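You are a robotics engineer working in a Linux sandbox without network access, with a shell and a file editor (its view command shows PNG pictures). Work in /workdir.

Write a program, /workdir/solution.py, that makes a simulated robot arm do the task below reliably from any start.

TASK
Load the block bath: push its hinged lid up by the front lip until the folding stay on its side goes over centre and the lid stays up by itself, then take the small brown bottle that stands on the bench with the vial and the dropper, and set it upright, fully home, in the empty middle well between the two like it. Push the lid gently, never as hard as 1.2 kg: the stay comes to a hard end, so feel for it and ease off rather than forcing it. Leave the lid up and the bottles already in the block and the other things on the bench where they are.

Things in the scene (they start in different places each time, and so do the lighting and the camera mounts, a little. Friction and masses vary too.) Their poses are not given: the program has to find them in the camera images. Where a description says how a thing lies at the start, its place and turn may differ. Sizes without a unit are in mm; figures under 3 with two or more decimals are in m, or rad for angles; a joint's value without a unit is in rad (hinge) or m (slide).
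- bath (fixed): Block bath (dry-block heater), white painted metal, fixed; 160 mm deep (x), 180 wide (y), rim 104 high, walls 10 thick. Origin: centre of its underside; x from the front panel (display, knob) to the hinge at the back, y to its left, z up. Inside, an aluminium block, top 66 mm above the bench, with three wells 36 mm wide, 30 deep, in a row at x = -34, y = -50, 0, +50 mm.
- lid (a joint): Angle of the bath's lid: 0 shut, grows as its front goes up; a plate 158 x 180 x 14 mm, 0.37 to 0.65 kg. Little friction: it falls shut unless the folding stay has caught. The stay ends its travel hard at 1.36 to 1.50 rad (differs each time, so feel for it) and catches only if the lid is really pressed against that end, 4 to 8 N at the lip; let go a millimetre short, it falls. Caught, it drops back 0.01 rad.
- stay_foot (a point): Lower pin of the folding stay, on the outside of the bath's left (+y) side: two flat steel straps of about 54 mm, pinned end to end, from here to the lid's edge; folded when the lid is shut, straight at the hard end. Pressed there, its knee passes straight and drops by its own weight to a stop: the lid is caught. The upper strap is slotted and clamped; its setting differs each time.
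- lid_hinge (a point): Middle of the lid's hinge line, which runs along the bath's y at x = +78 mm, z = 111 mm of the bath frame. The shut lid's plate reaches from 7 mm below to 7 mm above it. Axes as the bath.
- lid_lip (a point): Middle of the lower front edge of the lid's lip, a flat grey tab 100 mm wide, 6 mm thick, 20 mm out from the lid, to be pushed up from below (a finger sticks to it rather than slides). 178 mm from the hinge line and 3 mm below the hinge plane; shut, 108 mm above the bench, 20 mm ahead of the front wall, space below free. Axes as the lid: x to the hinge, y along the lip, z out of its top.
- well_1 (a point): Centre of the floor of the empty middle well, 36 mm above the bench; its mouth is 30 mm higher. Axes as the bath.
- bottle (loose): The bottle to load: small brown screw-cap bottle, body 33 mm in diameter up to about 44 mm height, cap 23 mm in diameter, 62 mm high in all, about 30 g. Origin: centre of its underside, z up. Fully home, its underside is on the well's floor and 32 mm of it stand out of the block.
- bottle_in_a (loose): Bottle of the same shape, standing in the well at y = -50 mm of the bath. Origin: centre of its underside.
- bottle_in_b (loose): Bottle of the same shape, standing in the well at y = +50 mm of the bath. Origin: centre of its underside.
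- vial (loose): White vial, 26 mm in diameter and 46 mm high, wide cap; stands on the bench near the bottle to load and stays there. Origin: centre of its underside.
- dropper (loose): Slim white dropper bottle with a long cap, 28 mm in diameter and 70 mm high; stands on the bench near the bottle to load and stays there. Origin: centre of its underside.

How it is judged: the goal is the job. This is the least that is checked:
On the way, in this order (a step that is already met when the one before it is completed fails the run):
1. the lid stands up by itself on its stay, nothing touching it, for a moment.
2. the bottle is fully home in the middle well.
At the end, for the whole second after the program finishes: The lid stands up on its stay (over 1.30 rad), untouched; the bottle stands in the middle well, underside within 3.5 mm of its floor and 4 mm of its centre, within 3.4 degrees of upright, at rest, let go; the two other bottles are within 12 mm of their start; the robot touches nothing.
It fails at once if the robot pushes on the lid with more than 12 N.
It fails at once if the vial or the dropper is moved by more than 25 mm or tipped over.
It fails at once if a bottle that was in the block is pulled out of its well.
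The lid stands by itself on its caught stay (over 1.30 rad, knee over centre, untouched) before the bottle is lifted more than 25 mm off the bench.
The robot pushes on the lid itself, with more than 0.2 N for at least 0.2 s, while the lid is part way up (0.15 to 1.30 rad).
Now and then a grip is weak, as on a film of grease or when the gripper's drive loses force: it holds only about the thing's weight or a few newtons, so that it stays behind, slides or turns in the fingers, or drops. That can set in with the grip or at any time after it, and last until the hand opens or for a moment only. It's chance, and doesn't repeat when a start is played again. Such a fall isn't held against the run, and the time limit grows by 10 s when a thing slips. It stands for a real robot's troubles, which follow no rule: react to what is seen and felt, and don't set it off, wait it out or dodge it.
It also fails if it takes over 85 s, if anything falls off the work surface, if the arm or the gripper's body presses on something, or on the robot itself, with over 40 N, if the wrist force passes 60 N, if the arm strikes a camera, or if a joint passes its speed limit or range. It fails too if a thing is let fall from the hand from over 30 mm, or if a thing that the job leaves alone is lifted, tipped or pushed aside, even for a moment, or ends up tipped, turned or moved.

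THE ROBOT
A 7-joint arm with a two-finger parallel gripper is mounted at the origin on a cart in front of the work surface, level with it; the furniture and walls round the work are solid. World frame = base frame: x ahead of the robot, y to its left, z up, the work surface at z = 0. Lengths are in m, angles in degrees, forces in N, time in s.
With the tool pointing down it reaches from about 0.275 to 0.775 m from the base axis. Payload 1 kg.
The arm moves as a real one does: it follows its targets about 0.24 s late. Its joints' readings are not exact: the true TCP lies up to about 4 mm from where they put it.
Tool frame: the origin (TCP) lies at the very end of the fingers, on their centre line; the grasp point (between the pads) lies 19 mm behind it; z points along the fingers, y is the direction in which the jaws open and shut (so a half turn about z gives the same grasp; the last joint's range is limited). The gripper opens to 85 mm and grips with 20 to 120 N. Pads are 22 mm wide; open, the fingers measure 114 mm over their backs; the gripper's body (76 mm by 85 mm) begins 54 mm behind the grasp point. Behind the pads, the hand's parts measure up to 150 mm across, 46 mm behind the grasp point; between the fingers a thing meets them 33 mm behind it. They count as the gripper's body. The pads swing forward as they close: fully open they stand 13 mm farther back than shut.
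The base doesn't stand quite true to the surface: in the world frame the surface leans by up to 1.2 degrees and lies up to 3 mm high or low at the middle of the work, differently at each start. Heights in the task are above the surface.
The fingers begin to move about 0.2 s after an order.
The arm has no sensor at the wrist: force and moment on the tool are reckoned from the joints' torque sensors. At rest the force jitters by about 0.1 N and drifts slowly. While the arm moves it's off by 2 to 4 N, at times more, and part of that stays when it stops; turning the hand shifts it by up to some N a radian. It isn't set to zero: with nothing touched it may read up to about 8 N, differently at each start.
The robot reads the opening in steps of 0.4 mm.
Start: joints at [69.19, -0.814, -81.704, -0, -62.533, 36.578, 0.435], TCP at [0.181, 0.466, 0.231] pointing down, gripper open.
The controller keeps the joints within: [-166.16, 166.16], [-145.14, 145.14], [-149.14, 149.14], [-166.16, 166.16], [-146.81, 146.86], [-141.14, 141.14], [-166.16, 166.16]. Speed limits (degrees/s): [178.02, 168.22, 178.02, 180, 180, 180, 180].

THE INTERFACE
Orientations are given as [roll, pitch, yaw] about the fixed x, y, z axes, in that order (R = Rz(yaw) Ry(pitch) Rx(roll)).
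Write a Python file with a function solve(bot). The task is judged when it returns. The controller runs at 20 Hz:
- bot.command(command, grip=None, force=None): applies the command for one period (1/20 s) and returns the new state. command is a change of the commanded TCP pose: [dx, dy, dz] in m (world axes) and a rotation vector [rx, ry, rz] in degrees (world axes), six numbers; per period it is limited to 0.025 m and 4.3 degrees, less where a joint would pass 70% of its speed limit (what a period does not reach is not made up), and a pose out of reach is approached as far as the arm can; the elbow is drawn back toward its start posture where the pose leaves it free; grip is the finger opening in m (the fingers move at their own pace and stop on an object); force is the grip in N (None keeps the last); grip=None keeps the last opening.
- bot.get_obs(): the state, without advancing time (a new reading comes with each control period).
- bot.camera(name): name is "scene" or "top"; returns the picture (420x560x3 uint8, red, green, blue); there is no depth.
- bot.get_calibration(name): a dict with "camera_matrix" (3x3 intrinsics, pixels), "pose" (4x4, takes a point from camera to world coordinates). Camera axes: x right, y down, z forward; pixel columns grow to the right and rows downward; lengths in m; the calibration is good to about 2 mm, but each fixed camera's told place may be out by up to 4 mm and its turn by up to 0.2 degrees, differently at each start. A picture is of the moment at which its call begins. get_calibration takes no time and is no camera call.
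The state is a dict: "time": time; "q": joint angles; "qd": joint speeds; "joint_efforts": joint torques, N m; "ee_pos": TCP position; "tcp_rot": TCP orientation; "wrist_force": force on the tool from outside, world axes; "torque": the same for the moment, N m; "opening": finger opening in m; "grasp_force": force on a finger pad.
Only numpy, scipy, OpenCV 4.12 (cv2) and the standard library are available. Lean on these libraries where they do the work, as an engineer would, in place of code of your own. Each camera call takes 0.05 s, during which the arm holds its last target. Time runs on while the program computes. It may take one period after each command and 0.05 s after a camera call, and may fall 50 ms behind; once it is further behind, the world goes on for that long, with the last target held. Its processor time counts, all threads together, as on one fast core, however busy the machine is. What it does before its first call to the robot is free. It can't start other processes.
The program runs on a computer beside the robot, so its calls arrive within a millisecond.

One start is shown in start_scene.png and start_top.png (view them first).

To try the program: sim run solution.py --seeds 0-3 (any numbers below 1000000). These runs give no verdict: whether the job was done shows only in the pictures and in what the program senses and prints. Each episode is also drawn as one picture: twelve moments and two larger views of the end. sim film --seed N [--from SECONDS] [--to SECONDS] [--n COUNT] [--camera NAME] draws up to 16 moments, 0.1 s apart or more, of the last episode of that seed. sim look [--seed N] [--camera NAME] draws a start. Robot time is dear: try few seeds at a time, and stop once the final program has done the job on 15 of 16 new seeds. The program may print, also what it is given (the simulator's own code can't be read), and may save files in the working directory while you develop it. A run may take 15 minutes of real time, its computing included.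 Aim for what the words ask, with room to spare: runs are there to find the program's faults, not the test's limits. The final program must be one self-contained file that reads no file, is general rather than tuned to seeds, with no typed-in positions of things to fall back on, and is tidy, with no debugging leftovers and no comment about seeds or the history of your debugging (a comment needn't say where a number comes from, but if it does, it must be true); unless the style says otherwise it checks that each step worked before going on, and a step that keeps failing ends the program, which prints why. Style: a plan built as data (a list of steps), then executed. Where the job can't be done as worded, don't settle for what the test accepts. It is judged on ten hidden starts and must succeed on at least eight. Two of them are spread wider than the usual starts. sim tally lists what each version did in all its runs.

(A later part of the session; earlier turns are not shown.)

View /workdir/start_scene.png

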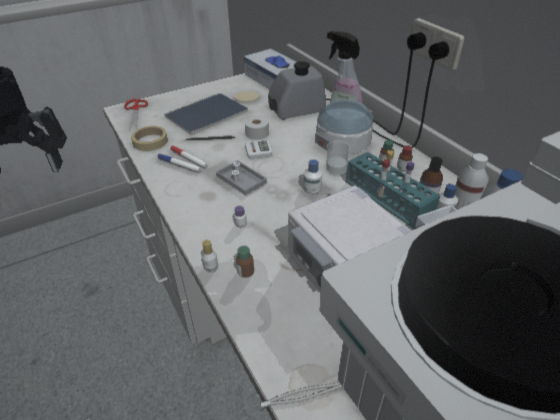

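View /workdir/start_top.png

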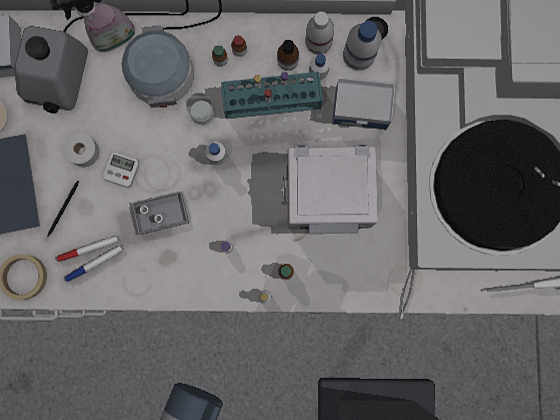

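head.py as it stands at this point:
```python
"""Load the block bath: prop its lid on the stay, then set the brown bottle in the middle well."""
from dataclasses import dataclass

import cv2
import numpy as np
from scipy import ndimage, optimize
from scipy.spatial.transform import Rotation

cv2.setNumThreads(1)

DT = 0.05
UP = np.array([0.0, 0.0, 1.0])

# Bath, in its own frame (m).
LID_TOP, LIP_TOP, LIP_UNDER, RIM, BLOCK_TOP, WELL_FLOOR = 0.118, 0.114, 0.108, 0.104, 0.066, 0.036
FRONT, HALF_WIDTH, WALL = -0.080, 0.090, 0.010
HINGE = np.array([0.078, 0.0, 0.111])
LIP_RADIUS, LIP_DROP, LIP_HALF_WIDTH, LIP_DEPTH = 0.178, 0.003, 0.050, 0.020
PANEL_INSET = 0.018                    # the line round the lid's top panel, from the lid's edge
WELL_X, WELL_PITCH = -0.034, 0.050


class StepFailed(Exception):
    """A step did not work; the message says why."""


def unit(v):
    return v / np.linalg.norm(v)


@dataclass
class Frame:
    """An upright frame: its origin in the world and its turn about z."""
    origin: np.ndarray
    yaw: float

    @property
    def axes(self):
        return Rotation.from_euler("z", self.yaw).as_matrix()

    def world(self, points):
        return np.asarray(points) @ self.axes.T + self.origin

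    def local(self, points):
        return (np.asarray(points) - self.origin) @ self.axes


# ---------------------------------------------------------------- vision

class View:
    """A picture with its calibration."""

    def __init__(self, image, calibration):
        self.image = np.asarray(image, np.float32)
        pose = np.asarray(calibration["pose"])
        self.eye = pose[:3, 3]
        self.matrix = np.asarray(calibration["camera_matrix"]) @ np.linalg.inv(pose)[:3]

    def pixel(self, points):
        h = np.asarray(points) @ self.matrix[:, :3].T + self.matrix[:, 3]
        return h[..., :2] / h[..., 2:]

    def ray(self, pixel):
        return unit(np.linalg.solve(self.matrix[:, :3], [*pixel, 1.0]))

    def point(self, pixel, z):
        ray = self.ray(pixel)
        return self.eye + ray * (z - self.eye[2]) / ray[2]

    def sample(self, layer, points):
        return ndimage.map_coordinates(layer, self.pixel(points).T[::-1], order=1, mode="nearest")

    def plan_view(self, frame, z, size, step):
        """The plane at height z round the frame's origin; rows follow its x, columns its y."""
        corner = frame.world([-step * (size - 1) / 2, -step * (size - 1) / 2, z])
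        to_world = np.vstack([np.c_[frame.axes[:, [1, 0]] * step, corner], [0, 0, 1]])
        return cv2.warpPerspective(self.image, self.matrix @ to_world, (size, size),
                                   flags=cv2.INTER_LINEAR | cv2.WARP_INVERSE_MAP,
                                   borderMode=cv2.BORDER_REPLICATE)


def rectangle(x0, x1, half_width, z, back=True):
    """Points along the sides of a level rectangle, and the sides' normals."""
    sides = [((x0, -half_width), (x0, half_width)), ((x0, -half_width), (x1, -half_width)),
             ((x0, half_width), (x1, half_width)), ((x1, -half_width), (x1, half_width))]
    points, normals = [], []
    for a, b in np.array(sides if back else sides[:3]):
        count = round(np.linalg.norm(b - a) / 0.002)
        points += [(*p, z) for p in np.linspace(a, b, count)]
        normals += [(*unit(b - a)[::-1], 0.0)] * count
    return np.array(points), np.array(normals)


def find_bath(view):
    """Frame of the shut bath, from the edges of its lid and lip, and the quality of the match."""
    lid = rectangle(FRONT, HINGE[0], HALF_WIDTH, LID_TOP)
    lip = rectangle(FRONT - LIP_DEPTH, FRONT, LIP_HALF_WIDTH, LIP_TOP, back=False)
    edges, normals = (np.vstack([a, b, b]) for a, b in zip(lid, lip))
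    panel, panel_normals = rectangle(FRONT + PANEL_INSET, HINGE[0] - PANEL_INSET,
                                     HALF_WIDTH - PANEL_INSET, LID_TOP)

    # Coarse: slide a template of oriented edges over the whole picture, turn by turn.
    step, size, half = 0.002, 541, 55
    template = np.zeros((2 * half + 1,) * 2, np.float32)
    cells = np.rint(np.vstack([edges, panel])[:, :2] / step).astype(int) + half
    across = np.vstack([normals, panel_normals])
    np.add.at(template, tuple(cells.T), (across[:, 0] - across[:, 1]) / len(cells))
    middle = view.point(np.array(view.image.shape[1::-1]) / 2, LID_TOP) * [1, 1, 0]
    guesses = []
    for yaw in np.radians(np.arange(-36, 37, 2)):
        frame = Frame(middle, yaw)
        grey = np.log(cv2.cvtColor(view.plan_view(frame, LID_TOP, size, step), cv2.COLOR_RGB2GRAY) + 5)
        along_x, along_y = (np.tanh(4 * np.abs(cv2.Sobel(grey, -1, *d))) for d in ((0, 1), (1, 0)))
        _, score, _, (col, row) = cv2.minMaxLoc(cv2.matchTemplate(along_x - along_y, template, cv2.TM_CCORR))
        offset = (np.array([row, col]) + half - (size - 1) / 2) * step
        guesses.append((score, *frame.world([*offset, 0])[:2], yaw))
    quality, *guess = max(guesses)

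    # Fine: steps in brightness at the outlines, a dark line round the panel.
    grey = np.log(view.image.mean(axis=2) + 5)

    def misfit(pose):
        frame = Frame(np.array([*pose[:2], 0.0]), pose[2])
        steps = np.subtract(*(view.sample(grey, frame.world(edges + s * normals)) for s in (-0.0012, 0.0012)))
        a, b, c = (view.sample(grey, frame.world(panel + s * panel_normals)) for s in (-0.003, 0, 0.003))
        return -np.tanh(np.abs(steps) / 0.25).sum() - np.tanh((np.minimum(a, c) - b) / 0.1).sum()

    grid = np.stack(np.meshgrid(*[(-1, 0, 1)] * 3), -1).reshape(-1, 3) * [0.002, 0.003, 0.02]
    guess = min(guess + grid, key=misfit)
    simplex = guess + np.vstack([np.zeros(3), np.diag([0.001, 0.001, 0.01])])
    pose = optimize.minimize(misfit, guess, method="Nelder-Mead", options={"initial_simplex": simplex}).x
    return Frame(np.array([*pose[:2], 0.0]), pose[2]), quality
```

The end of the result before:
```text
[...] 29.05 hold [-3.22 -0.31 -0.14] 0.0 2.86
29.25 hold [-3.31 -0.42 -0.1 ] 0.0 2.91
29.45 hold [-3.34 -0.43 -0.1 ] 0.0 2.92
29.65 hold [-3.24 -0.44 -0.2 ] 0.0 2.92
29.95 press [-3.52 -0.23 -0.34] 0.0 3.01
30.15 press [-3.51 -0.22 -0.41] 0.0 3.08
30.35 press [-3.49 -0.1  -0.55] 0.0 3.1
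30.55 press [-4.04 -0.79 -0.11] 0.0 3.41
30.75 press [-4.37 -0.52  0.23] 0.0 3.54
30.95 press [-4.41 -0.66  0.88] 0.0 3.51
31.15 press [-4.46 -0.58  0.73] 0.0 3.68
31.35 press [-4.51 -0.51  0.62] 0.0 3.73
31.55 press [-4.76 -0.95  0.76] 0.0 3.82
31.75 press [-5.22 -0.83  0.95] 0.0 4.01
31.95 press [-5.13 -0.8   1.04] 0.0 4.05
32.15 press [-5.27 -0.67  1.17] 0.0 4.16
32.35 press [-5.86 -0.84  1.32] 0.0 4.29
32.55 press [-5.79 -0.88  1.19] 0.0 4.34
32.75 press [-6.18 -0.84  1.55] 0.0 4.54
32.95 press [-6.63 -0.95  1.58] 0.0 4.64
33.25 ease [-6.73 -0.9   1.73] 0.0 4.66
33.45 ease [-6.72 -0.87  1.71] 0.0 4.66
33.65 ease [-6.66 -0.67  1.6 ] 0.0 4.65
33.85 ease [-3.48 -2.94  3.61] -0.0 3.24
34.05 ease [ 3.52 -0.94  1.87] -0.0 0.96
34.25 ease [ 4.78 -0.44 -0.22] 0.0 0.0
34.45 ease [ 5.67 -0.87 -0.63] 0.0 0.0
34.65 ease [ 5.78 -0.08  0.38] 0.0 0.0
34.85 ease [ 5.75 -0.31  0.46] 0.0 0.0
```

```bash
cd /workdir; cat > body.py <<'E'


def sighting_error(view, tip, hand):
    """How far from `tip` (upper edge of the shut fingers' end) the camera sees it, and the quality of the match."""
    step, size = 0.0005, 201
    right, ahead = hand.apply([0, 1, 0]), hand.apply([0, 0, 1])
    patch = view.plane(tip, ahead, right, size, step)
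    grey = patch.mean(axis=2)
    black = np.percentile(grey, 3)
    dark = np.clip(2.4 - grey / black, 0, 1) * (np.ptp(patch, axis=2) < 0.3 * grey)
    back, side = np.mgrid[-0.038:0.004:step, -0.024:0.0242:step]
    side = np.abs(side)
    fingers = (side > 0.007) & (side < 0.014) & (back < -0.0075)
    gap = (side < 0.001) & (back < 0)
    template = cv2.GaussianBlur((fingers | gap).astype(np.float32), (0, 0), 1.5)
    _, quality, _, (col, row) = cv2.minMaxLoc(cv2.matchTemplate(dark.astype(np.float32), template, cv2.TM_CCOEFF_NORMED))
    along, across = (np.array([row, col]) - (size - 1) / 2) * step + [0.038, 0.024]
    seen = view.point(view.pixel(tip + along * ahead + across * right), tip[2])
    return seen - tip, quality


def colour_spots(view, colour, z):
    """Centres, taken to lie at height z, of the cap-sized spots of one colour."""
    hue, saturation, value = cv2.split(cv2.cvtColor(view.image / 255, cv2.COLOR_RGB2HSV))
    mask = (hue > colour[0]) & (hue < colour[1]) & (saturation > 0.18) & (value > 0.12)
    count, _, stats, centres = cv2.connectedComponentsWithStats(mask.astype(np.uint8))
    return [view.point(centres[i], z) for i in range(1, count) if 20 < stats[i, cv2.CC_STAT_AREA] < 220]


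def lid_drop(before, after, bath, angle):
    """Angle by which the lid's front edge sank between two pictures, and the quality of the match."""
    turns = angle + np.arange(-0.12, 0.12, 0.004)
    sides = np.r_[np.linspace(-0.085, -0.035, 15), np.linspace(0.035, 0.085, 15)]

    def profile(view, drop):
        points = [bath.world(lid_point(t - drop, HINGE[0] - FRONT, 0) + np.outer(sides, [0, 1, 0])) for t in turns]
        return view.sample(grey[view], np.vstack(points))

    grey = {view: view.image.mean(axis=2) for view in (before, after)}
    reference = profile(before, 0)
    quality, drop = max((np.corrcoef(reference, profile(after, d))[0, 1], d) for d in np.arange(-0.02, 0.15, 0.01))
    return drop, quality


def lid_point(angle, radius, below):
    """Bath coordinates of a point on the lid's middle line, `below` its hinge plane."""
    return HINGE + Rotation.from_euler("y", angle).apply([-radius, 0, -below])


# ---------------------------------------------------------------- arm

def hand_turn(yaw, lean=0.0):
    """Hand pointing down, jaws across the heading `yaw`, fingers leant toward that heading by `lean`."""
    return Rotation.from_euler("xyz", [np.pi, -lean, yaw])


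class Arm:
    """Keeps the commanded pose and moves it along smooth paths."""

    def __init__(self, bot):
        self.bot = bot
        self.state = bot.get_obs()
        self.target, self.turn = self.position, self.orientation

    @property
    def position(self):
        return np.array(self.state["ee_pos"])

    @property
    def orientation(self):
        return Rotation.from_euler("xyz", self.state["tcp_rot"], degrees=True)

    @property
    def force(self):
        return np.array(self.state["wrist_force"])

    @property
    def touch(self):
        """What presses on the shut fingers: both pads share it."""
        return 2 * self.state["grasp_force"]

    def look(self, name="top", frames=3):
        image = np.mean([self.bot.camera(name) for _ in range(frames)], axis=0)
        return View(image, self.bot.get_calibration(name))

    def tick(self, target=None, turn=None, **grip):
        target = self.target if target is None else np.array(target)
        turn = self.turn if turn is None else turn
        change = [*(target - self.target), *(turn * self.turn.inv()).as_rotvec(degrees=True)]
        self.state = self.bot.command(change, **grip)
        self.target, self.turn = target, turn

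    def wait(self, seconds, **grip):
        for _ in range(round(seconds / DT)):
            self.tick(**grip)

    def move(self, target, turn=None, speed=0.3, watch=None):
        """Straight move with a soft start and end; `watch` is called every period."""
        start, start_turn = self.target, self.turn
        swing = np.zeros(3) if turn is None else (turn * start_turn.inv()).as_rotvec()
        distance = np.linalg.norm(target - start)
        seconds = max(np.pi / 2 * max(distance / speed, np.linalg.norm(swing) / TURN_SPEED),
                      np.pi * np.sqrt(distance / (2 * ACCELERATION)), 0.2)
        for u in (1 - np.cos(np.linspace(0, np.pi, int(seconds / DT) + 2)[1:])) / 2:
            self.tick(start + u * (target - start), Rotation.from_rotvec(u * swing) * start_turn)
            if watch:
                watch()

    def settle(self):
        """Let the arm catch up, and make up whatever the controller has left out."""
        target, turn = self.target, self.turn
        for _ in range(3):
            self.wait(0.45)
            if (np.linalg.norm(self.position - target) < 0.003
                    and (self.orientation * turn.inv()).magnitude() < 0.01):
                return
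            self.wait(0.4)
            self.target, self.turn = self.position, self.orientation
            self.move(target, turn, speed=0.05)
        raise StepFailed("the arm does not reach its pose")

    def lower(self, z, speed, watch=None):
        """Go down to z. If something is met on the way, spring back and return its height."""
        lifts = [self.force[2]]
        while self.position[2] > z + 0.0015:
            if self.target[2] < z - 0.004:
                break
            self.tick(self.target - UP * speed * DT)
            lifts.append(self.force[2])
            if lifts[-1] - np.median(lifts[-12:]) > CONTACT_FORCE:
                height = self.position[2]
                self.tick([*self.target[:2], height + 0.001])
                return height
            if watch:
                watch()
        return None


# ---------------------------------------------------------------- steps

class Job:
    """What is known so far, and the steps of the plan. Places are kept as the top camera sees them."""

    def __init__(self, bot):
        self.arm = Arm(bot)
        self.home = self.arm.target, self.arm.turn
        self.shift = np.zeros(3)       # from the camera's coordinates to the arm's
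        self.bath = self.pushing = self.pressed_view = self.bottle = self.neighbours = None
        self.angle = 0.0               # lid angle that the fingertip is at
        self.end_angle = None
        self.presses = iter(PRESS_FORCES)

    def at_bath(self, point):
        return self.bath.world(point) + self.shift

    def tip_to(self, point):
        """TCP that puts the upper edge of the fingers' end on a point of the bath frame."""
        return self.at_bath(point) - self.pushing.apply([PAD_HALF_WIDTH, 0, 0])

    def on_arc(self, angle, radius=PUSH_RADIUS):
        return self.tip_to(lid_point(angle, radius, LIP_DROP))

    def find_bath(self):
        self.bath, quality = find_bath(self.arm.look())
        if quality < 0.22:
            raise StepFailed("the shut bath is not to be seen")
        self.pushing = hand_turn(self.bath.yaw, PUSH_LEAN)

    def sight_fingertips(self):
        """Hold the shut fingers just ahead of the lip, where the camera sees both."""
        arm = self.arm
        arm.tick(grip=0.0, force=GRIP_FORCE)
        place = self.on_arc(START_ANGLE) - self.pushing.apply([0, 0, STAND_OFF])
        arm.move(place - self.pushing.apply([0, 0, 0.03]) + 0.02 * UP, self.pushing)
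        arm.move(place)
        arm.settle()
        tip = arm.position + self.pushing.apply([PAD_HALF_WIDTH, 0, 0])
        error, quality = sighting_error(arm.look(), tip, self.pushing)
        print('sight', error.round(4), quality)
        if quality < 0.5 or np.linalg.norm(error) > 0.016:
            raise StepFailed("the fingertips are not seen where they should be")
        self.shift = -error

    def touch_lip(self):
        """Slide under the lip and rise until it is felt, which tells the bath's height."""
        arm = self.arm
        arm.move(self.on_arc(START_ANGLE), speed=0.06)
        arm.wait(0.2)
        if arm.touch > 1.0:
            raise StepFailed("the fingers meet something before they are under the lip")
        ceiling = self.on_arc(0.08)[2]
        while arm.touch < 0.5:
            if arm.target[2] > ceiling:
                raise StepFailed("the lip is not felt")
            arm.tick(arm.target + 0.012 * DT * UP)
        tip = self.bath.local(arm.position + self.pushing.apply([PAD_HALF_WIDTH, 0, 0]) - self.shift)
        under = tip[0] - (FRONT - LIP_DEPTH)
        self.shift[2] += tip[2] + under / np.tan(PUSH_LEAN) - LIP_UNDER
        print('shift', self.shift.round(4))

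    def raise_lid(self):
        """Follow the lip's arc to just short of the earliest end of the stay."""
        arm = self.arm
        arm.move(self.on_arc(0.0), speed=0.03)
        for u in (1 - np.cos(np.linspace(0, np.pi, round(RAISE_TIME / DT)))) / 2:
            self.angle = u * CREEP_FROM
            arm.tick(self.on_arc(self.angle))
            if arm.touch > 8.0:
                arm.tick(arm.position)
                raise StepFailed("the lid resists part way up")
        arm.wait(0.3)
        if arm.touch < 0.1:
            raise StepFailed("the lid does not rest on the fingers")

    def catch_stay(self):
        """Creep up to the hard end, press on it, ease off and see that the lid stays."""
        arm = self.arm
        goal = next(self.presses)
        forces = [arm.force]
        load, radius = 0.0, PUSH_RADIUS
        while load < 2.0:
            if self.angle > CREEP_TO:
                raise StepFailed("the stay's end is not felt")
            self.angle += CREEP_SPEED * DT / PUSH_RADIUS
            arm.tick(self.on_arc(self.angle))
            forces.append(arm.force)
            free = np.median(forces[-25:], axis=0)
            load = max(arm.touch, (free - arm.force) @ self.bath.axes[:, 0] - 1.0)
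        arm.wait(0.4)
        for _ in range(30):
            push = free - arm.force
            load = max(arm.touch, np.linalg.norm(push) - 1.5)
            print('  press', round(arm.touch, 2), (push @ self.bath.axes).round(1))
            if load > goal:
                break
            advance = np.clip((goal - load) / STAY_STIFFNESS, 0.0001, 0.0004)
            self.angle += advance / PUSH_RADIUS
            radius += PRESS_RISE * advance
            arm.tick(self.on_arc(self.angle, radius))
            arm.wait(0.3)
        self.end_angle = self.angle
        self.pressed_view = arm.look(frames=2)
        self.angle -= EASE_OFF
        arm.move(self.on_arc(self.angle), speed=0.02)
        arm.wait(0.6)
        print('end', self.end_angle, arm.touch)
        if arm.touch > 0.05 or not self.lid_is_up(arm.look(frames=2)):
            raise StepFailed("the stay has not caught")

    def lid_is_up(self, view):
        drop, quality = lid_drop(self.pressed_view, view, self.bath, self.end_angle)
        print('drop', drop, quality)
        return drop < 0.055 and quality > 0.6

    def leave_lid(self):
        self.arm.move(self.arm.target - 0.03 * self.bath.axes[:, 0])

    def step_aside(self):
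        """Return to the start pose, which is out of the top camera's way."""
        arm = self.arm
        if arm.target[2] < self.home[0][2] - 0.06:
            arm.move(np.array([*arm.target[:2], self.home[0][2] - 0.05]))
        arm.move(*self.home)
        arm.tick(grip=OPEN_TO_PICK)
        view = arm.look()
        if not self.lid_is_up(view):
            raise StepFailed("the lid is not up")
        return view

    def find_bottle(self):
        view = self.step_aside()

        def on_bench(colour, z):
            return [p for p in colour_spots(view, colour, z) if np.linalg.norm(p[:2]) < REACH
                    and np.abs(self.bath.local(p)[:2]).max() > HALF_WIDTH]

        found = on_bench(GREEN, CAP_HEIGHT)
        if len(found) != 1:
            raise StepFailed(f"{len(found)} green-capped bottles are seen on the bench")
        self.bottle = found[0] * [1, 1, 0]
        self.neighbours = on_bench(PURPLE, 0.044) + on_bench(YELLOW, 0.066)
        print('bottle', self.bottle, self.neighbours)

    def picking_yaw(self):
        """The jaws' heading nearest the bath's that keeps the hand clear of what stands round the bottle."""
        outline = self.bath.world(rectangle(FRONT, HINGE[0], HALF_WIDTH + 0.015, 0)[0])

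        def merit(yaw):
            hand = Frame(self.bottle, yaw)

            def gap(points, half_size):
                return min((np.linalg.norm(np.maximum(np.abs(p[:2]) - half_size, 0)) for p in hand.local(points)))

            room = [gap(outline, [0.040, 0.075])] + [gap([p], [0.014, 0.045]) - 0.014 for p in self.neighbours]
            return min(*room, 0.02) - 0.002 * abs(yaw - self.bath.yaw)

        return max(self.bath.yaw + np.radians(np.arange(-60, 121, 5)), key=merit)

    def grasp_bottle(self):
        arm = self.arm
        place = self.bottle + self.shift + GRIP_HEIGHT * UP
        arm.move(place + 0.07 * UP, hand_turn(self.picking_yaw()))
        arm.move(place + 0.025 * UP)
        arm.settle()
        for _ in range(3):
            arm.move(place, speed=0.06)
            arm.wait(0.2)
            arm.wait(0.9, grip=0.0, force=GRIP_FORCE)
            print('grip', arm.state['opening'], arm.state['grasp_force'], self.picking_yaw())
            if arm.state["opening"] < CAP_DIAMETER + 0.002:
                break
            arm.wait(0.5, grip=OPEN_TO_PICK)      # the pads are on the shoulder, not on the cap
            place = place + 0.004 * UP
        self.check_hold()
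        self.grip_height = place[2] - self.shift[2]

    def check_hold(self):
        if abs(self.arm.state["opening"] - CAP_DIAMETER) > 0.003:
            raise StepFailed("the bottle's cap is not between the fingers")

    def over_well(self, z, offset=(0, 0)):
        """TCP that holds the bottle's underside at height z over the middle well."""
        return self.at_bath([WELL_X + offset[0], offset[1], z + self.grip_height])

    def carry_bottle(self):
        arm = self.arm
        above = self.over_well(RIM + 0.025)
        arm.move(np.array([*arm.target[:2], above[2]]), speed=0.15, watch=self.check_hold)
        arm.move(above, hand_turn(self.bath.yaw), speed=0.2, watch=self.check_hold)
        arm.settle()
        self.check_hold()

    def seat_bottle(self):
        """Feel for the well's mouth, then go down until the floor is felt."""
        arm = self.arm
        arm.move(self.over_well(BLOCK_TOP + 0.009), speed=0.06, watch=self.check_hold)
        arm.wait(0.3)
        inside = self.over_well(BLOCK_TOP - 0.010)[2]
        for offset in SEARCH:
            arm.move(np.array([*self.over_well(0, offset)[:2], arm.target[2]]))
            rim = arm.lower(inside, FEEL_SPEED, self.check_hold)
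            print('peck', offset, rim and rim - self.over_well(BLOCK_TOP)[2])
            if rim is None:
                break
            arm.move(np.array([*arm.target[:2], rim + 0.002]))
            arm.wait(0.2)
        else:
            raise StepFailed("the well's mouth is not found")
        floor = arm.lower(self.over_well(WELL_FLOOR - 0.010)[2], FEEL_SPEED, self.check_hold)
        print('floor', floor and floor - self.over_well(WELL_FLOOR)[2])
        if floor is None or floor > self.over_well(WELL_FLOOR + 0.010)[2]:
            raise StepFailed("the well's floor is not felt where it should be")

    def release_bottle(self):
        arm = self.arm
        arm.wait(0.2)
        arm.wait(0.6, grip=OPEN_IN_BATH)
        arm.move(arm.target + 0.06 * UP, speed=0.1)

    def check_result(self):
        view = self.step_aside()
        caps = [self.bath.local(p) for p in colour_spots(view, GREEN, WELL_FLOOR + CAP_HEIGHT)]
        print('caps', [(c[:2] - [WELL_X, 0]).round(4) for c in caps])
        if not any(np.hypot(c[0] - WELL_X, c[1]) < 0.004 for c in caps):
            raise StepFailed("the bottle is not seen in the middle well")


PLAN = [Job.find_bath, Job.sight_fingertips, Job.touch_lip, Job.raise_lid, Job.catch_stay, Job.leave_lid,
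        Job.find_bottle, Job.grasp_bottle, Job.carry_bottle, Job.seat_bottle, Job.release_bottle, Job.check_result]


def solve(bot):
    job = Job(bot)
    for step in PLAN:
        bot.tag = step.__name__
        print(step.__name__, job.arm.state['time'])
        try:
            step(job)
        except StepFailed as why:
            print("failed:", why)
            return
E
python3 - <<'E'
s=open('head.py').read()
s=s.replace('''WELL_X, WELL_PITCH = -0.034, 0.050
''','''WELL_X = -0.034

# Bottles.
CAP_DIAMETER = 0.023
CAP_HEIGHT = 0.060                     # middle of what is seen of the cap from above
GREEN, PURPLE, YELLOW = (110, 175), (245, 305), (30, 60)   # hues of the caps: bottle, vial, dropper

# Arm and hand.
REACH = 0.80
TURN_SPEED, ACCELERATION = 0.9, 1.2    # rad/s, m/s^2
PAD_HALF_WIDTH = 0.011
GRIP_FORCE = 30.0
GRIP_HEIGHT = 0.046                    # of the fingers' end above the bottle's underside
OPEN_TO_PICK, OPEN_IN_BATH = 0.046, 0.032
CONTACT_FORCE = 5.0
FEEL_SPEED = 0.005

# Pushing the lid.
PUSH_LEAN = np.radians(55)             # of the fingers from the vertical
PUSH_RADIUS = 0.168                    # middle of the lip
STAND_OFF = 0.040
START_ANGLE, CREEP_FROM, CREEP_TO, EASE_OFF = -0.105, 1.31, 1.58, 0.10
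RAISE_TIME, CREEP_SPEED = 4.0, 0.003
PRESS_FORCES = (8.3, 9.3, 9.8)         # one for each try
STAY_STIFFNESS = 5000.0                # N/m, on the high side so that a step falls short
PRESS_RISE = 0.12                      # outward per unit of advance, to keep friction on the lip small

SEARCH = [(0.0, 0.0)] + [(r * np.cos(a), r * np.sin(a)) for r, count in ((0.0022, 6), (0.0042, 12))
                         for a in np.linspace(0, 2 * np.pi, count, endpoint=False)]
''')
a=s.index('    def plan_view');b=s.index('def rectangle')
s=s[:a]+'''    def plane(self, centre, down, across, size, step):
        """Square picture of the plane through `centre`; rows advance along `down`, columns along `across`."""
        corner = centre - (down + across) * step * (size - 1) / 2
        to_world = np.vstack([np.c_[across * step, down * step, corner], [0, 0, 1]])
        return cv2.warpPerspective(self.image, self.matrix @ to_world, (size, size),
                                   flags=cv2.INTER_LINEAR | cv2.WARP_INVERSE_MAP,
                                   borderMode=cv2.BORDER_REPLICATE)


'''+s[b:]
s=s.replace("LID_TOP) * [1, 1, 0]\n    guesses","LID_TOP)\n    guesses")
s=s.replace("grey = np.log(cv2.cvtColor(view.plan_view(frame, LID_TOP, size, step), cv2.COLOR_RGB2GRAY) + 5)","grey = np.log(cv2.cvtColor(view.plane(middle, *frame.axes.T[:2], size, step), cv2.COLOR_RGB2GRAY) + 5)")
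open('solution.py','w').write(s+open('body.py').read())
E
cat > wrap.py <<'E'

import pickle as _pk, os as _os
_solve=solve
class _P:
    def __init__(s,b): s.b=b;s.log=[];s.ims=[];s.tag='';s.n=0
    def get_obs(s): return s.b.get_obs()
    def get_calibration(s,n): return s.b.get_calibration(n)
    def camera(s,n):
        i=s.b.camera(n);s.ims.append((s.tag,n,s.log[-1] if s.log else None,i));return i
    def command(s,c,**k):
        o=s.b.command(c,**k);s.log.append(dict(o,tag=s.tag,c=c));return o
def solve(bot):
    p=_P(bot)
    try: _solve(p)
    finally:
        k=int(abs(bot.get_calibration('top')['pose'][0,3])*1e7)%100000
        _pk.dump((p.log,p.ims,{n:bot.get_calibration(n) for n in('top','scene')}),open(f'd/r{k}.pkl','wb'));print('log',k)
E
cat > t3.py <<'E'
import pickle,time
from solution import *
log,ims,o,yaw,ct,cs=pickle.load(open('d/ex.pkl','rb'));b=Frame(o,yaw)
t,ob,top,sc=ims[0];R=hand_turn(yaw,PUSH_LEAN);tip=ob['ee_pos']+R.apply([.011,0,0])
print((R*Rotation.from_euler('xyz',ob['tcp_rot'],degrees=True).inv()).magnitude())
e,q=sighting_error(View(top,ct),tip,R);print(e@b.axes,q)
for i in range(8):
    t=time.process_time();print(ims[i][0],lid_drop(View(ims[4][2],ct),View(ims[i][2],ct),b,1.436),time.process_time()-t)
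print([b.local(p) for p in colour_spots(View(ims[6][2],ct),GREEN,.096)])
E
python3 t3.py
```

```text
0.0011977158645836824
[ 1.54145615e-03 -9.14917947e-04  8.32667268e-17] 0.9092499017715454
pre (np.float64(-0.02), np.float64(0.32763210351545635)) 0.033635003
wall (np.float64(-0.02), np.float64(0.3242396259131758)) 0.03331207300000005
1.25 (np.float64(-0.01), np.float64(0.65077474791995)) 0.03364338300000014
end (np.float64(0.009999999999999998), np.float64(0.9831389600753541)) 0.03388398300000017
pressed (np.float64(0.0), np.float64(1.0)) 0.034124453
eased (np.float64(0.02), np.float64(0.9835150071462664)) 0.03378515400000004
open (np.float64(0.02), np.float64(0.9833031677411672)) 0.03366233299999988
over (np.float64(0.02), np.float64(0.607990115956781)) 0.033984742999999984
[array([0.1953659 , 0.53574832, 0.096     ]), array([0.22663147, 0.32660112, 0.096     ]), array([-0.03490527, -0.05055373,  0.096     ])]
```

```bash
cd /workdir; sed -i 's/np.arange(-0.02, 0.15, 0.01)/np.arange(-0.02, 0.2, 0.01)/; s/drop < 0.055 and quality > 0.6/drop < 0.055 and quality > 0.75/' solution.py; cat solution.py wrap.py > dev.py; sim run dev.py --seeds 1-2
```

```text
seed 1: ran (53.78 s, 0.47 s of it while the program computed)
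  peaks (forces smoothed over 0.04 s; joint_speed as a share of its limit): {'wrist_N': 9.03, 'joint_speed': 0.29}
  printed:
    find_bath 0.0
    sight_fingertips 0.0
    sight [-0.004   0.0028  0.    ] 0.8613809943199158
    touch_lip 3.9083
    shift [ 0.004  -0.0028  0.0013]
    raise_lid 6.5083
    catch_stay 11.1583
      press 4.17 [ 4.1  0.4 -1.3]
      press 5.26 [ 5.   0.5 -1.3]
      press 6.19 [ 6.1  0.  -1.8]
      press 7.09 [ 6.9 -0.5 -2.3]
      press 7.84 [ 7.7 -0.1 -2.1]
      press 8.16 [ 8.  -0.1 -2.5]
      press 8.41 [ 8.1 -0.3 -2.5]
    end 1.4849480792534338 0.0
    drop 0.02 0.9789553392182105
    leave_lid 24.9583
    find_bottle 25.4583
    drop 0.02 0.979168056349053
    bottle [0.47772249 0.32868729 0.        ] [array([0.50222527, 0.49598073, 0.044     ]), array([0.45649582, 0.39920194, 0.066     ])]
    grasp_bottle 28.2583
    grip 0.021899 29.33500994476617 -0.3070554154139945
    carry_bottle 33.85
    seat_bottle 36.95
    peck (0.0, 0.0) None
    floor -0.0008257517585940899
    release_bottle 47.5
    check_result 49.25
    drop 0.02 0.9791425508472442
    caps [array([0.4062, 0.3805]), array([0.3609, 0.175 ]), array([-0.0019, -0.0486]), array([-0.0005, -0.0008])]
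    log 18026
seed 2: ran (5.8 s, 0.3 s of it while the program computed)
  peaks (forces smoothed over 0.04 s; joint_speed as a share of its limit): {'wrist_N': 0.48, 'joint_speed': 0.32}
  printed:
    find_bath 0.0
    sight_fingertips 0.0
    sight [ 0.0294 -0.0091 -0.    ] 1.0
    failed: the fingertips are not seen where they should be
    log 81864
seed 1 drawn, picture: /workdir/pics/film_15_1.png
seed 2 drawn, picture: /workdir/pics/film_15_2.png
2 run
```

View /workdir/pics/film_15_1.png

```bash
cd /workdir; cat > t4.py <<'E'
import pickle
from solution import *
out=[]
for k in (18026,81864):
    log,ims,cal=pickle.load(open(f'd/r{k}.pkl','rb'))
    s=[i for i in ims if i[0]=='sight_fingertips'];v=View(np.mean([i[3] for i in s],0),cal['top']);ob=s[0][2]
    R=Rotation.from_euler('xyz',ob['tcp_rot'],degrees=True);tip=ob['ee_pos']+R.apply([.011,0,0])
    p=v.plane(tip,R.apply([0,0,1]),R.apply([0,1,0]),201,.0005);g=p.mean(2);bl=np.percentile(g,3);print(bl)
    d=np.clip(2.4-g/bl,0,1)*(np.ptp(p,axis=2)<.3*g)
    out.append(np.hstack([p[...,::-1],np.dstack([d*255]*3)]))
cv2.imwrite('r.png',cv2.resize(np.vstack(out),None,fx=2.5,fy=2.5).astype(np.uint8))
log,ims,cal=pickle.load(open(f'd/r18026.pkl','rb'))
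np.set_printoptions(precision=2,suppress=True)
L=[l for l in log if l['tag'] in('grasp_bottle','seat_bottle','release_bottle')]
for l in L[70:125:2]+L[125:-50:5]+L[-50:-15]: print(round(l['time'],2),l['tag'],l['ee_pos']*1e3,l['wrist_force'],l['torque'],round(l['opening']*1e3,1),round(l['grasp_force'],1))
E
python3 t4.py
```

View /workdir/r.png

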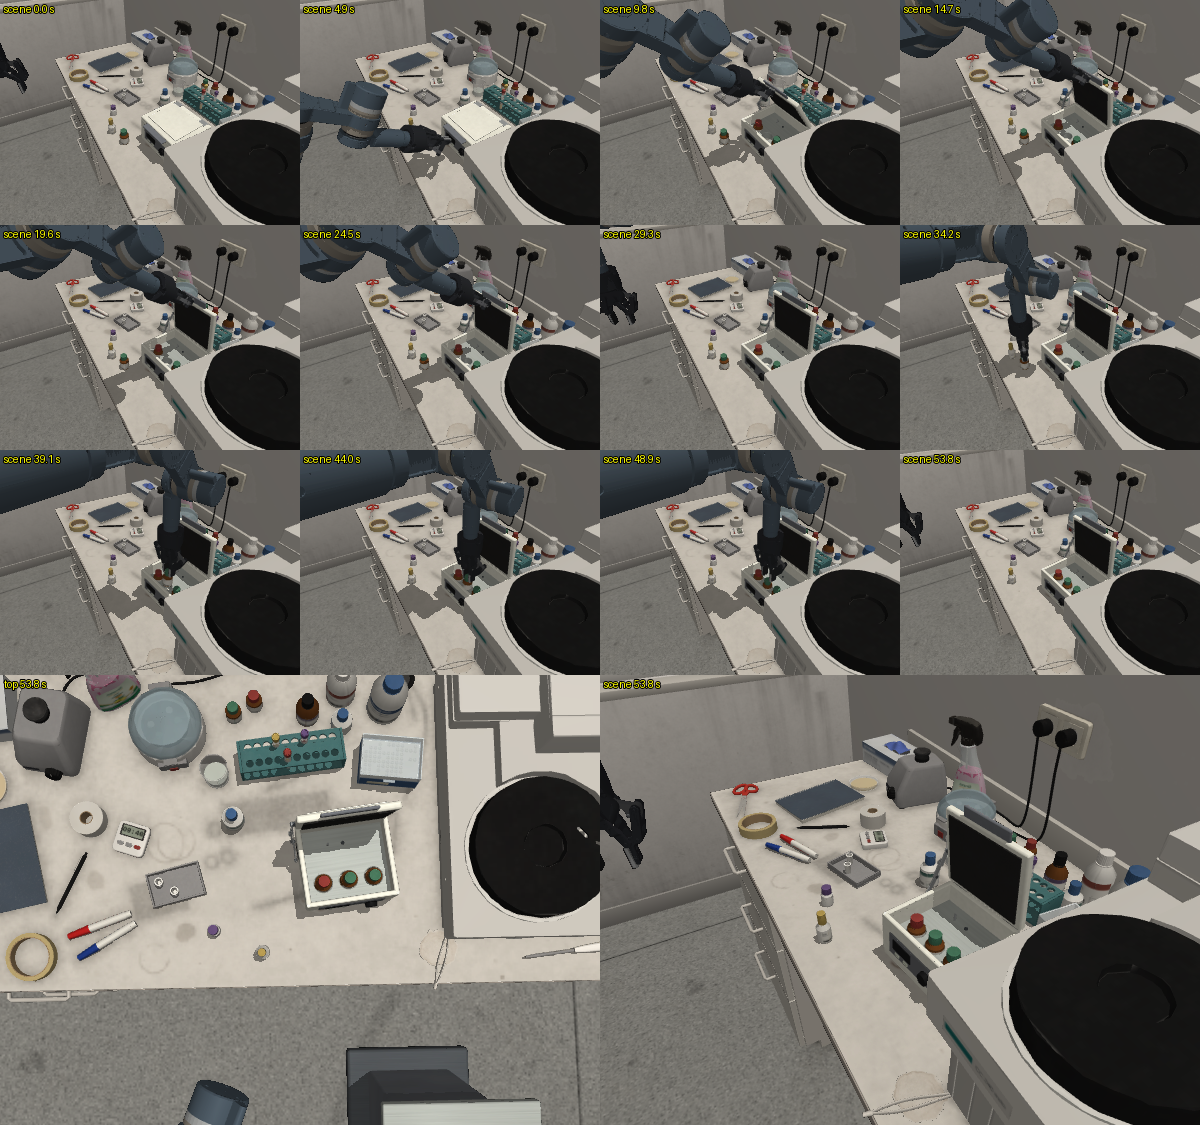

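```text
31.723959
26.416666
32.05 grasp_bottle [482.01 326.89  74.54] [-5.   -1.56 -0.52] [-0.01  0.16 -0.34] 46.0 0.0
32.15 grasp_bottle [481.93 326.81  73.88] [-5.3  -1.83 -0.72] [-0.03  0.19 -0.38] 46.0 0.0
32.25 grasp_bottle [481.94 326.7   73.06] [-4.93 -2.13 -0.55] [-0.02  0.17 -0.38] 46.0 0.0
32.35 grasp_bottle [482.18 326.53  71.37] [-5.6  -1.69 -0.05] [-0.03  0.16 -0.37] 46.0 0.0
32.45 grasp_bottle [482.14 326.51  68.19] [-4.97 -1.66  0.96] [-0.08  0.07 -0.35] 46.0 0.0
32.55 grasp_bottle [481.97 326.39  63.72] [-5.59 -2.41  0.21] [-0.07  0.13 -0.43] 46.0 0.0
32.65 grasp_bottle [481.77 326.25  58.76] [-4.77 -2.86 -0.15] [-0.06  0.12 -0.42] 46.0 0.0
32.75 grasp_bottle [481.62 326.15  54.25] [-5.28 -3.14  1.32] [-0.13  0.03 -0.46] 46.0 0.0
32.85 grasp_bottle [481.55 326.1   51.04] [-4.8  -2.42  0.04] [-0.08  0.12 -0.39] 46.0 0.0
32.95 grasp_bottle [481.65 326.17  49.39] [-4.72 -2.69  0.62] [-0.1   0.07 -0.41] 46.0 0.0
33.05 grasp_bottle [481.86 326.31  48.77] [-5.04 -2.86  0.95] [-0.1   0.08 -0.44] 46.0 0.0
33.15 grasp_bottle [482.09 326.19  48.49] [-5.23 -3.03  0.4 ] [-0.09  0.11 -0.45] 46.0 0.0
33.25 grasp_bottle [482.11 326.19  48.29] [-5.31 -2.89  0.62] [-0.11  0.09 -0.45] 32.7 0.0
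33.35 grasp_bottle [482.14 326.21  48.21] [-5.14 -3.71  7.33] [-0.23  0.09 -0.45] 21.9 29.4
33.45 grasp_bottle [482.15 326.22  48.22] [-5.03 -3.83  6.1 ] [-0.22  0.1  -0.46] 21.9 29.3
33.55 grasp_bottle [482.14 326.21  48.22] [-5.09 -3.75  6.14] [-0.22  0.1  -0.46] 21.9 29.3
33.65 grasp_bottle [482.18 326.22  48.22] [-5.42 -4.48  6.42] [-0.37  0.16 -0.47] 21.9 29.3
33.75 grasp_bottle [482.17 326.22  48.21] [-5.38 -4.47  6.32] [-0.37  0.16 -0.46] 21.9 29.3
33.85 grasp_bottle [482.17 326.23  48.21] [-5.29 -4.51  6.32] [-0.37  0.17 -0.46] 21.9 29.3
37.05 seat_bottle [600.07 224.57 177.2 ] [-2.91 -4.9  -0.41] [-0.12  0.08 -0.44] 21.9 29.4
37.15 seat_bottle [600.37 224.45 176.97] [-2.95 -4.58 -0.74] [-0.11  0.11 -0.41] 21.9 29.4
37.25 seat_bottle [600.63 224.37 176.64] [-2.97 -4.68 -0.88] [-0.11  0.13 -0.43] 21.9 29.4
37.35 seat_bottle [600.94 224.4  176.23] [-2.75 -4.61 -0.89] [-0.11  0.12 -0.42] 21.9 29.4
37.45 seat_bottle [602.07 225.07 174.72] [-1.67 -4.63 -0.53] [-0.1   0.09 -0.41] 21.9 29.4
37.55 seat_bottle [601.63 224.95 170.03] [-2.06 -4.6  -0.87] [-0.1   0.12 -0.41] 21.9 29.4
37.65 seat_bottle [600.84 224.67 164.12] [-1.85 -4.2  -1.25] [-0.1   0.14 -0.37] 21.9 29.4
37.75 seat_bottle [600.58 224.59 158.43] [-2.03 -4.   -0.45] [-0.1   0.07 -0.36] 21.9 29.4
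37.85 seat_bottle [600.6  224.61 152.91] [-3.09 -2.76 -1.24] [-0.06  0.17 -0.28] 21.9 29.4
37.9 seat_bottle [600.61 224.61 150.12] [-2.23 -2.03 -0.58] [-0.04  0.08 -0.19] 21.9 29.4
38.15 seat_bottle [600.51 224.59 136.68] [-2.01 -2.25 -0.47] [-0.06  0.07 -0.22] 21.9 29.4
38.4 seat_bottle [600.48 224.57 127.17] [-0.22 -5.48 -1.49] [-0.13  0.1  -0.46] 21.9 29.4
38.65 seat_bottle [600.59 224.62 123.75] [-0.27 -4.22 -0.84] [-0.1   0.05 -0.35] 21.9 29.4
38.9 seat_bottle [600.66 224.64 123.16] [-0.56 -4.06 -0.68] [-0.1   0.04 -0.34] 21.9 29.4
39.15 seat_bottle [600.67 224.66 122.79] [-0.49 -3.76 -0.22] [-0.1   0.01 -0.32] 21.9 29.4
39.4 seat_bottle [600.51 224.61 121.7 ] [-0.74 -3.88 -0.47] [-0.09  0.04 -0.33] 21.9 29.4
39.65 seat_bottle [600.6  224.61 120.52] [-0.85 -3.38 -0.26] [-0.09  0.01 -0.3 ] 21.9 29.4
39.9 seat_bottle [600.57 224.61 119.28] [-2.04 -3.36 -0.62] [-0.08  0.08 -0.3 ] 21.9 29.4
40.15 seat_bottle [600.58 224.61 118.04] [-1.69 -3.35 -0.43] [-0.08  0.06 -0.29] 21.9 29.4
40.4 seat_bottle [600.56 224.62 116.77] [-2.56 -3.02 -0.36] [-0.07  0.07 -0.28] 21.9 29.4
40.65 seat_bottle [600.57 224.61 115.53] [-1.97 -2.81  0.09] [-0.08  0.03 -0.25] 21.9 29.4
40.9 seat_bottle [600.56 224.61 114.29] [-1.58 -2.52 -0.33] [-0.06  0.04 -0.23] 21.9 29.4
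41.15 seat_bottle [600.56 224.61 113.02] [-1.45 -2.89 -0.21] [-0.08  0.04 -0.26] 21.9 29.4
41.4 seat_bottle [600.57 224.62 111.78] [-2.1  -2.66  0.19] [-0.07  0.02 -0.25] 21.9 29.4
41.65 seat_bottle [600.57 224.61 110.54] [-2.49 -2.48  0.52] [-0.07 -0.   -0.23] 21.9 29.4
41.9 seat_bottle [600.56 224.61 109.28] [-2.62 -2.92  0.65] [-0.09 -0.01 -0.28] 21.9 29.4
42.15 seat_bottle [600.56 224.61 108.03] [-2.4  -2.55  0.85] [-0.08 -0.03 -0.25] 21.9 29.4
42.4 seat_bottle [600.57 224.61 106.79] [-2.65 -2.66  0.82] [-0.08 -0.01 -0.25] 21.9 29.4
42.65 seat_bottle [600.57 224.62 105.54] [-3.   -2.31  0.4 ] [-0.07  0.02 -0.23] 21.9 29.4
42.9 seat_bottle [600.57 224.61 104.29] [-3.76 -3.18 -0.49] [-0.08  0.11 -0.31] 21.9 29.4
43.15 seat_bottle [600.56 224.62 103.03] [-3.91 -2.9  -0.12] [-0.07  0.09 -0.29] 21.9 29.4
43.4 seat_bottle [600.57 224.61 101.78] [-3.72 -2.72 -0.57] [-0.06  0.13 -0.27] 21.9 29.4
43.65 seat_bottle [600.56 224.62 100.53] [-2.85 -2.84 -1.08] [-0.06  0.15 -0.28] 21.9 29.4
43.9 seat_bottle [600.56 224.61  99.28] [-2.34 -3.54 -0.9 ] [-0.09  0.11 -0.31] 21.9 29.4
44.15 seat_bottle [600.57 224.61  98.03] [-2.51 -3.55 -0.38] [-0.09  0.07 -0.34] 21.9 29.4
44.4 seat_bottle [600.56 224.62  96.79] [-2.99 -3.23 -0.7 ] [-0.08  0.12 -0.31] 21.9 29.4
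44.65 seat_bottle [600.56 224.62  95.53] [-2.42 -3.61 -1.74] [-0.07  0.18 -0.34] 21.9 29.4
44.9 seat_bottle [600.57 224.59  94.27] [-2.39 -4.21 -1.69] [-0.09  0.19 -0.38] 21.9 29.4
45.15 seat_bottle [600.56 224.61  93.02] [-2.67 -4.6  -1.63] [-0.1   0.18 -0.43] 21.9 29.4
45.4 seat_bottle [600.56 224.61  91.78] [-1.69 -4.09 -1.29] [-0.09  0.12 -0.35] 21.9 29.4
45.65 seat_bottle [600.56 224.62  90.53] [-2.23 -4.27 -1.72] [-0.09  0.18 -0.4 ] 21.9 29.4
45.9 seat_bottle [600.56 224.62  89.28] [-2.53 -4.68 -1.49] [-0.09  0.17 -0.42] 21.9 29.4
46.15 seat_bottle [600.57 224.61  88.03] [-3.16 -4.26 -1.71] [-0.1   0.21 -0.39] 21.9 29.4
46.4 seat_bottle [600.55 224.6   86.78] [-3.29 -4.72 -0.99] [-0.11  0.14 -0.44] 21.9 29.4
46.65 seat_bottle [600.55 224.62  85.53] [-3.35 -5.17 -1.18] [-0.11  0.15 -0.46] 21.9 29.4
46.8 seat_bottle [600.56 224.61  84.78] [-2.81 -4.82 -0.84] [-0.11  0.13 -0.43] 21.9 29.4
46.85 seat_bottle [600.56 224.61  84.54] [-2.87 -4.77 -0.9 ] [-0.11  0.12 -0.43] 21.9 29.4
46.9 seat_bottle [600.56 224.6   84.27] [-2.55 -4.63 -0.99] [-0.11  0.13 -0.42] 21.9 29.4
46.95 seat_bottle [600.56 224.62  84.03] [-2.82 -4.63 -1.11] [-0.1   0.13 -0.43] 21.9 29.4
47.0 seat_bottle [600.56 224.61  83.78] [-2.91 -4.71 -0.67] [-0.12  0.11 -0.43] 21.9 29.4
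47.05 seat_bottle [600.57 224.61  83.54] [-2.83 -4.8  -0.92] [-0.11  0.12 -0.43] 21.9 29.4
47.1 seat_bottle [600.57 224.6   83.29] [-2.94 -4.57 -0.93] [-0.1   0.13 -0.42] 21.9 29.4
47.15 seat_bottle [600.56 224.62  83.03] [-2.97 -4.55 -0.75] [-0.12  0.11 -0.41] 21.9 29.4
47.2 seat_bottle [600.57 224.63  82.8 ] [-2.96 -4.66 -1.07] [-0.1   0.15 -0.42] 21.9 29.4
47.25 seat_bottle [600.57 224.61  82.54] [-3.03 -4.61  0.34] [-0.1   0.13 -0.41] 21.9 29.5
47.3 seat_bottle [600.74 224.68  82.49] [-2.99 -5.37  1.85] [-0.25  0.18 -0.42] 21.9 29.7
47.35 seat_bottle [600.81 224.7   82.48] [-3.27 -5.58  2.36] [-0.28  0.21 -0.43] 21.9 29.7
47.4 seat_bottle [600.89 224.72  82.44] [-3.55 -5.83  3.75] [-0.33  0.26 -0.44] 21.9 29.8
47.45 seat_bottle [600.99 224.74  82.43] [-4.03 -6.09  5.71] [-0.4   0.31 -0.45] 21.9 30.0
47.5 seat_bottle [601.05 224.77  82.42] [-4.07 -6.29  7.07] [-0.42  0.35 -0.45] 21.9 30.1
47.55 release_bottle [601.05 224.78  82.43] [-4.13 -6.31  6.97] [-0.43  0.34 -0.44] 21.9 30.1
47.6 release_bottle [601.04 224.76  82.41] [-4.11 -6.26  6.97] [-0.42  0.35 -0.45] 21.9 30.1
47.65 release_bottle [601.06 224.78  82.42] [-4.08 -6.27  6.97] [-0.42  0.35 -0.45] 21.9 30.1
47.7 release_bottle [601.06 224.79  82.43] [-4.09 -6.27  6.95] [-0.42  0.35 -0.44] 21.9 30.1
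47.75 release_bottle [601.06 224.77  82.43] [-4.05 -6.33  6.94] [-0.43  0.35 -0.43] 21.9 30.1
47.8 release_bottle [601.06 224.78  82.42] [-4.05 -6.29  6.98] [-0.42  0.35 -0.45] 21.9 30.1
47.85 release_bottle [601.04 224.78  82.41] [-4.05 -6.26  6.98] [-0.42  0.34 -0.44] 21.9 30.1
47.9 release_bottle [601.05 224.77  82.42] [-4.07 -6.29  6.99] [-0.43  0.35 -0.44] 21.9 30.1
47.95 release_bottle [601.03 224.77  82.35] [-2.84 -4.7  -0.58] [-0.11  0.14 -0.42] 28.0 0.0
48.0 release_bottle [600.98 224.76  82.29] [-2.96 -4.67 -1.03] [-0.11  0.15 -0.41] 32.0 0.0
48.05 release_bottle [600.99 224.76  82.3 ] [-2.9  -4.51 -0.72] [-0.11  0.12 -0.4 ] 32.0 0.0
48.1 release_bottle [601.   224.77  82.31] [-2.82 -4.42 -0.7 ] [-0.11  0.12 -0.41] 32.0 0.0
48.15 release_bottle [601.   224.78  82.32] [-2.62 -4.49 -0.48] [-0.11  0.11 -0.41] 32.0 0.0
48.2 release_bottle [601.   224.79  82.32] [-2.51 -4.6  -0.5 ] [-0.11  0.11 -0.41] 32.0 0.0
48.25 release_bottle [601.01 224.78  82.33] [-2.59 -4.52 -0.49] [-0.1   0.12 -0.41] 32.0 0.0
48.3 release_bottle [601.01 224.79  82.32] [-2.59 -4.46 -0.52] [-0.1   0.11 -0.4 ] 32.0 0.0
48.35 release_bottle [600.84 224.72  82.31] [-2.32 -4.5  -0.49] [-0.11  0.1  -0.4 ] 32.0 0.0
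48.4 release_bottle [600.42 224.56  82.27] [-1.96 -4.22 -0.57] [-0.11  0.11 -0.37] 32.0 0.0
48.45 release_bottle [600.08 224.42  82.22] [-1.9  -4.1  -0.67] [-0.09  0.11 -0.36] 32.0 0.0
48.5 release_bottle [599.65 224.26  82.18] [-1.6  -4.03 -0.67] [-0.09  0.1  -0.36] 32.0 0.0
```

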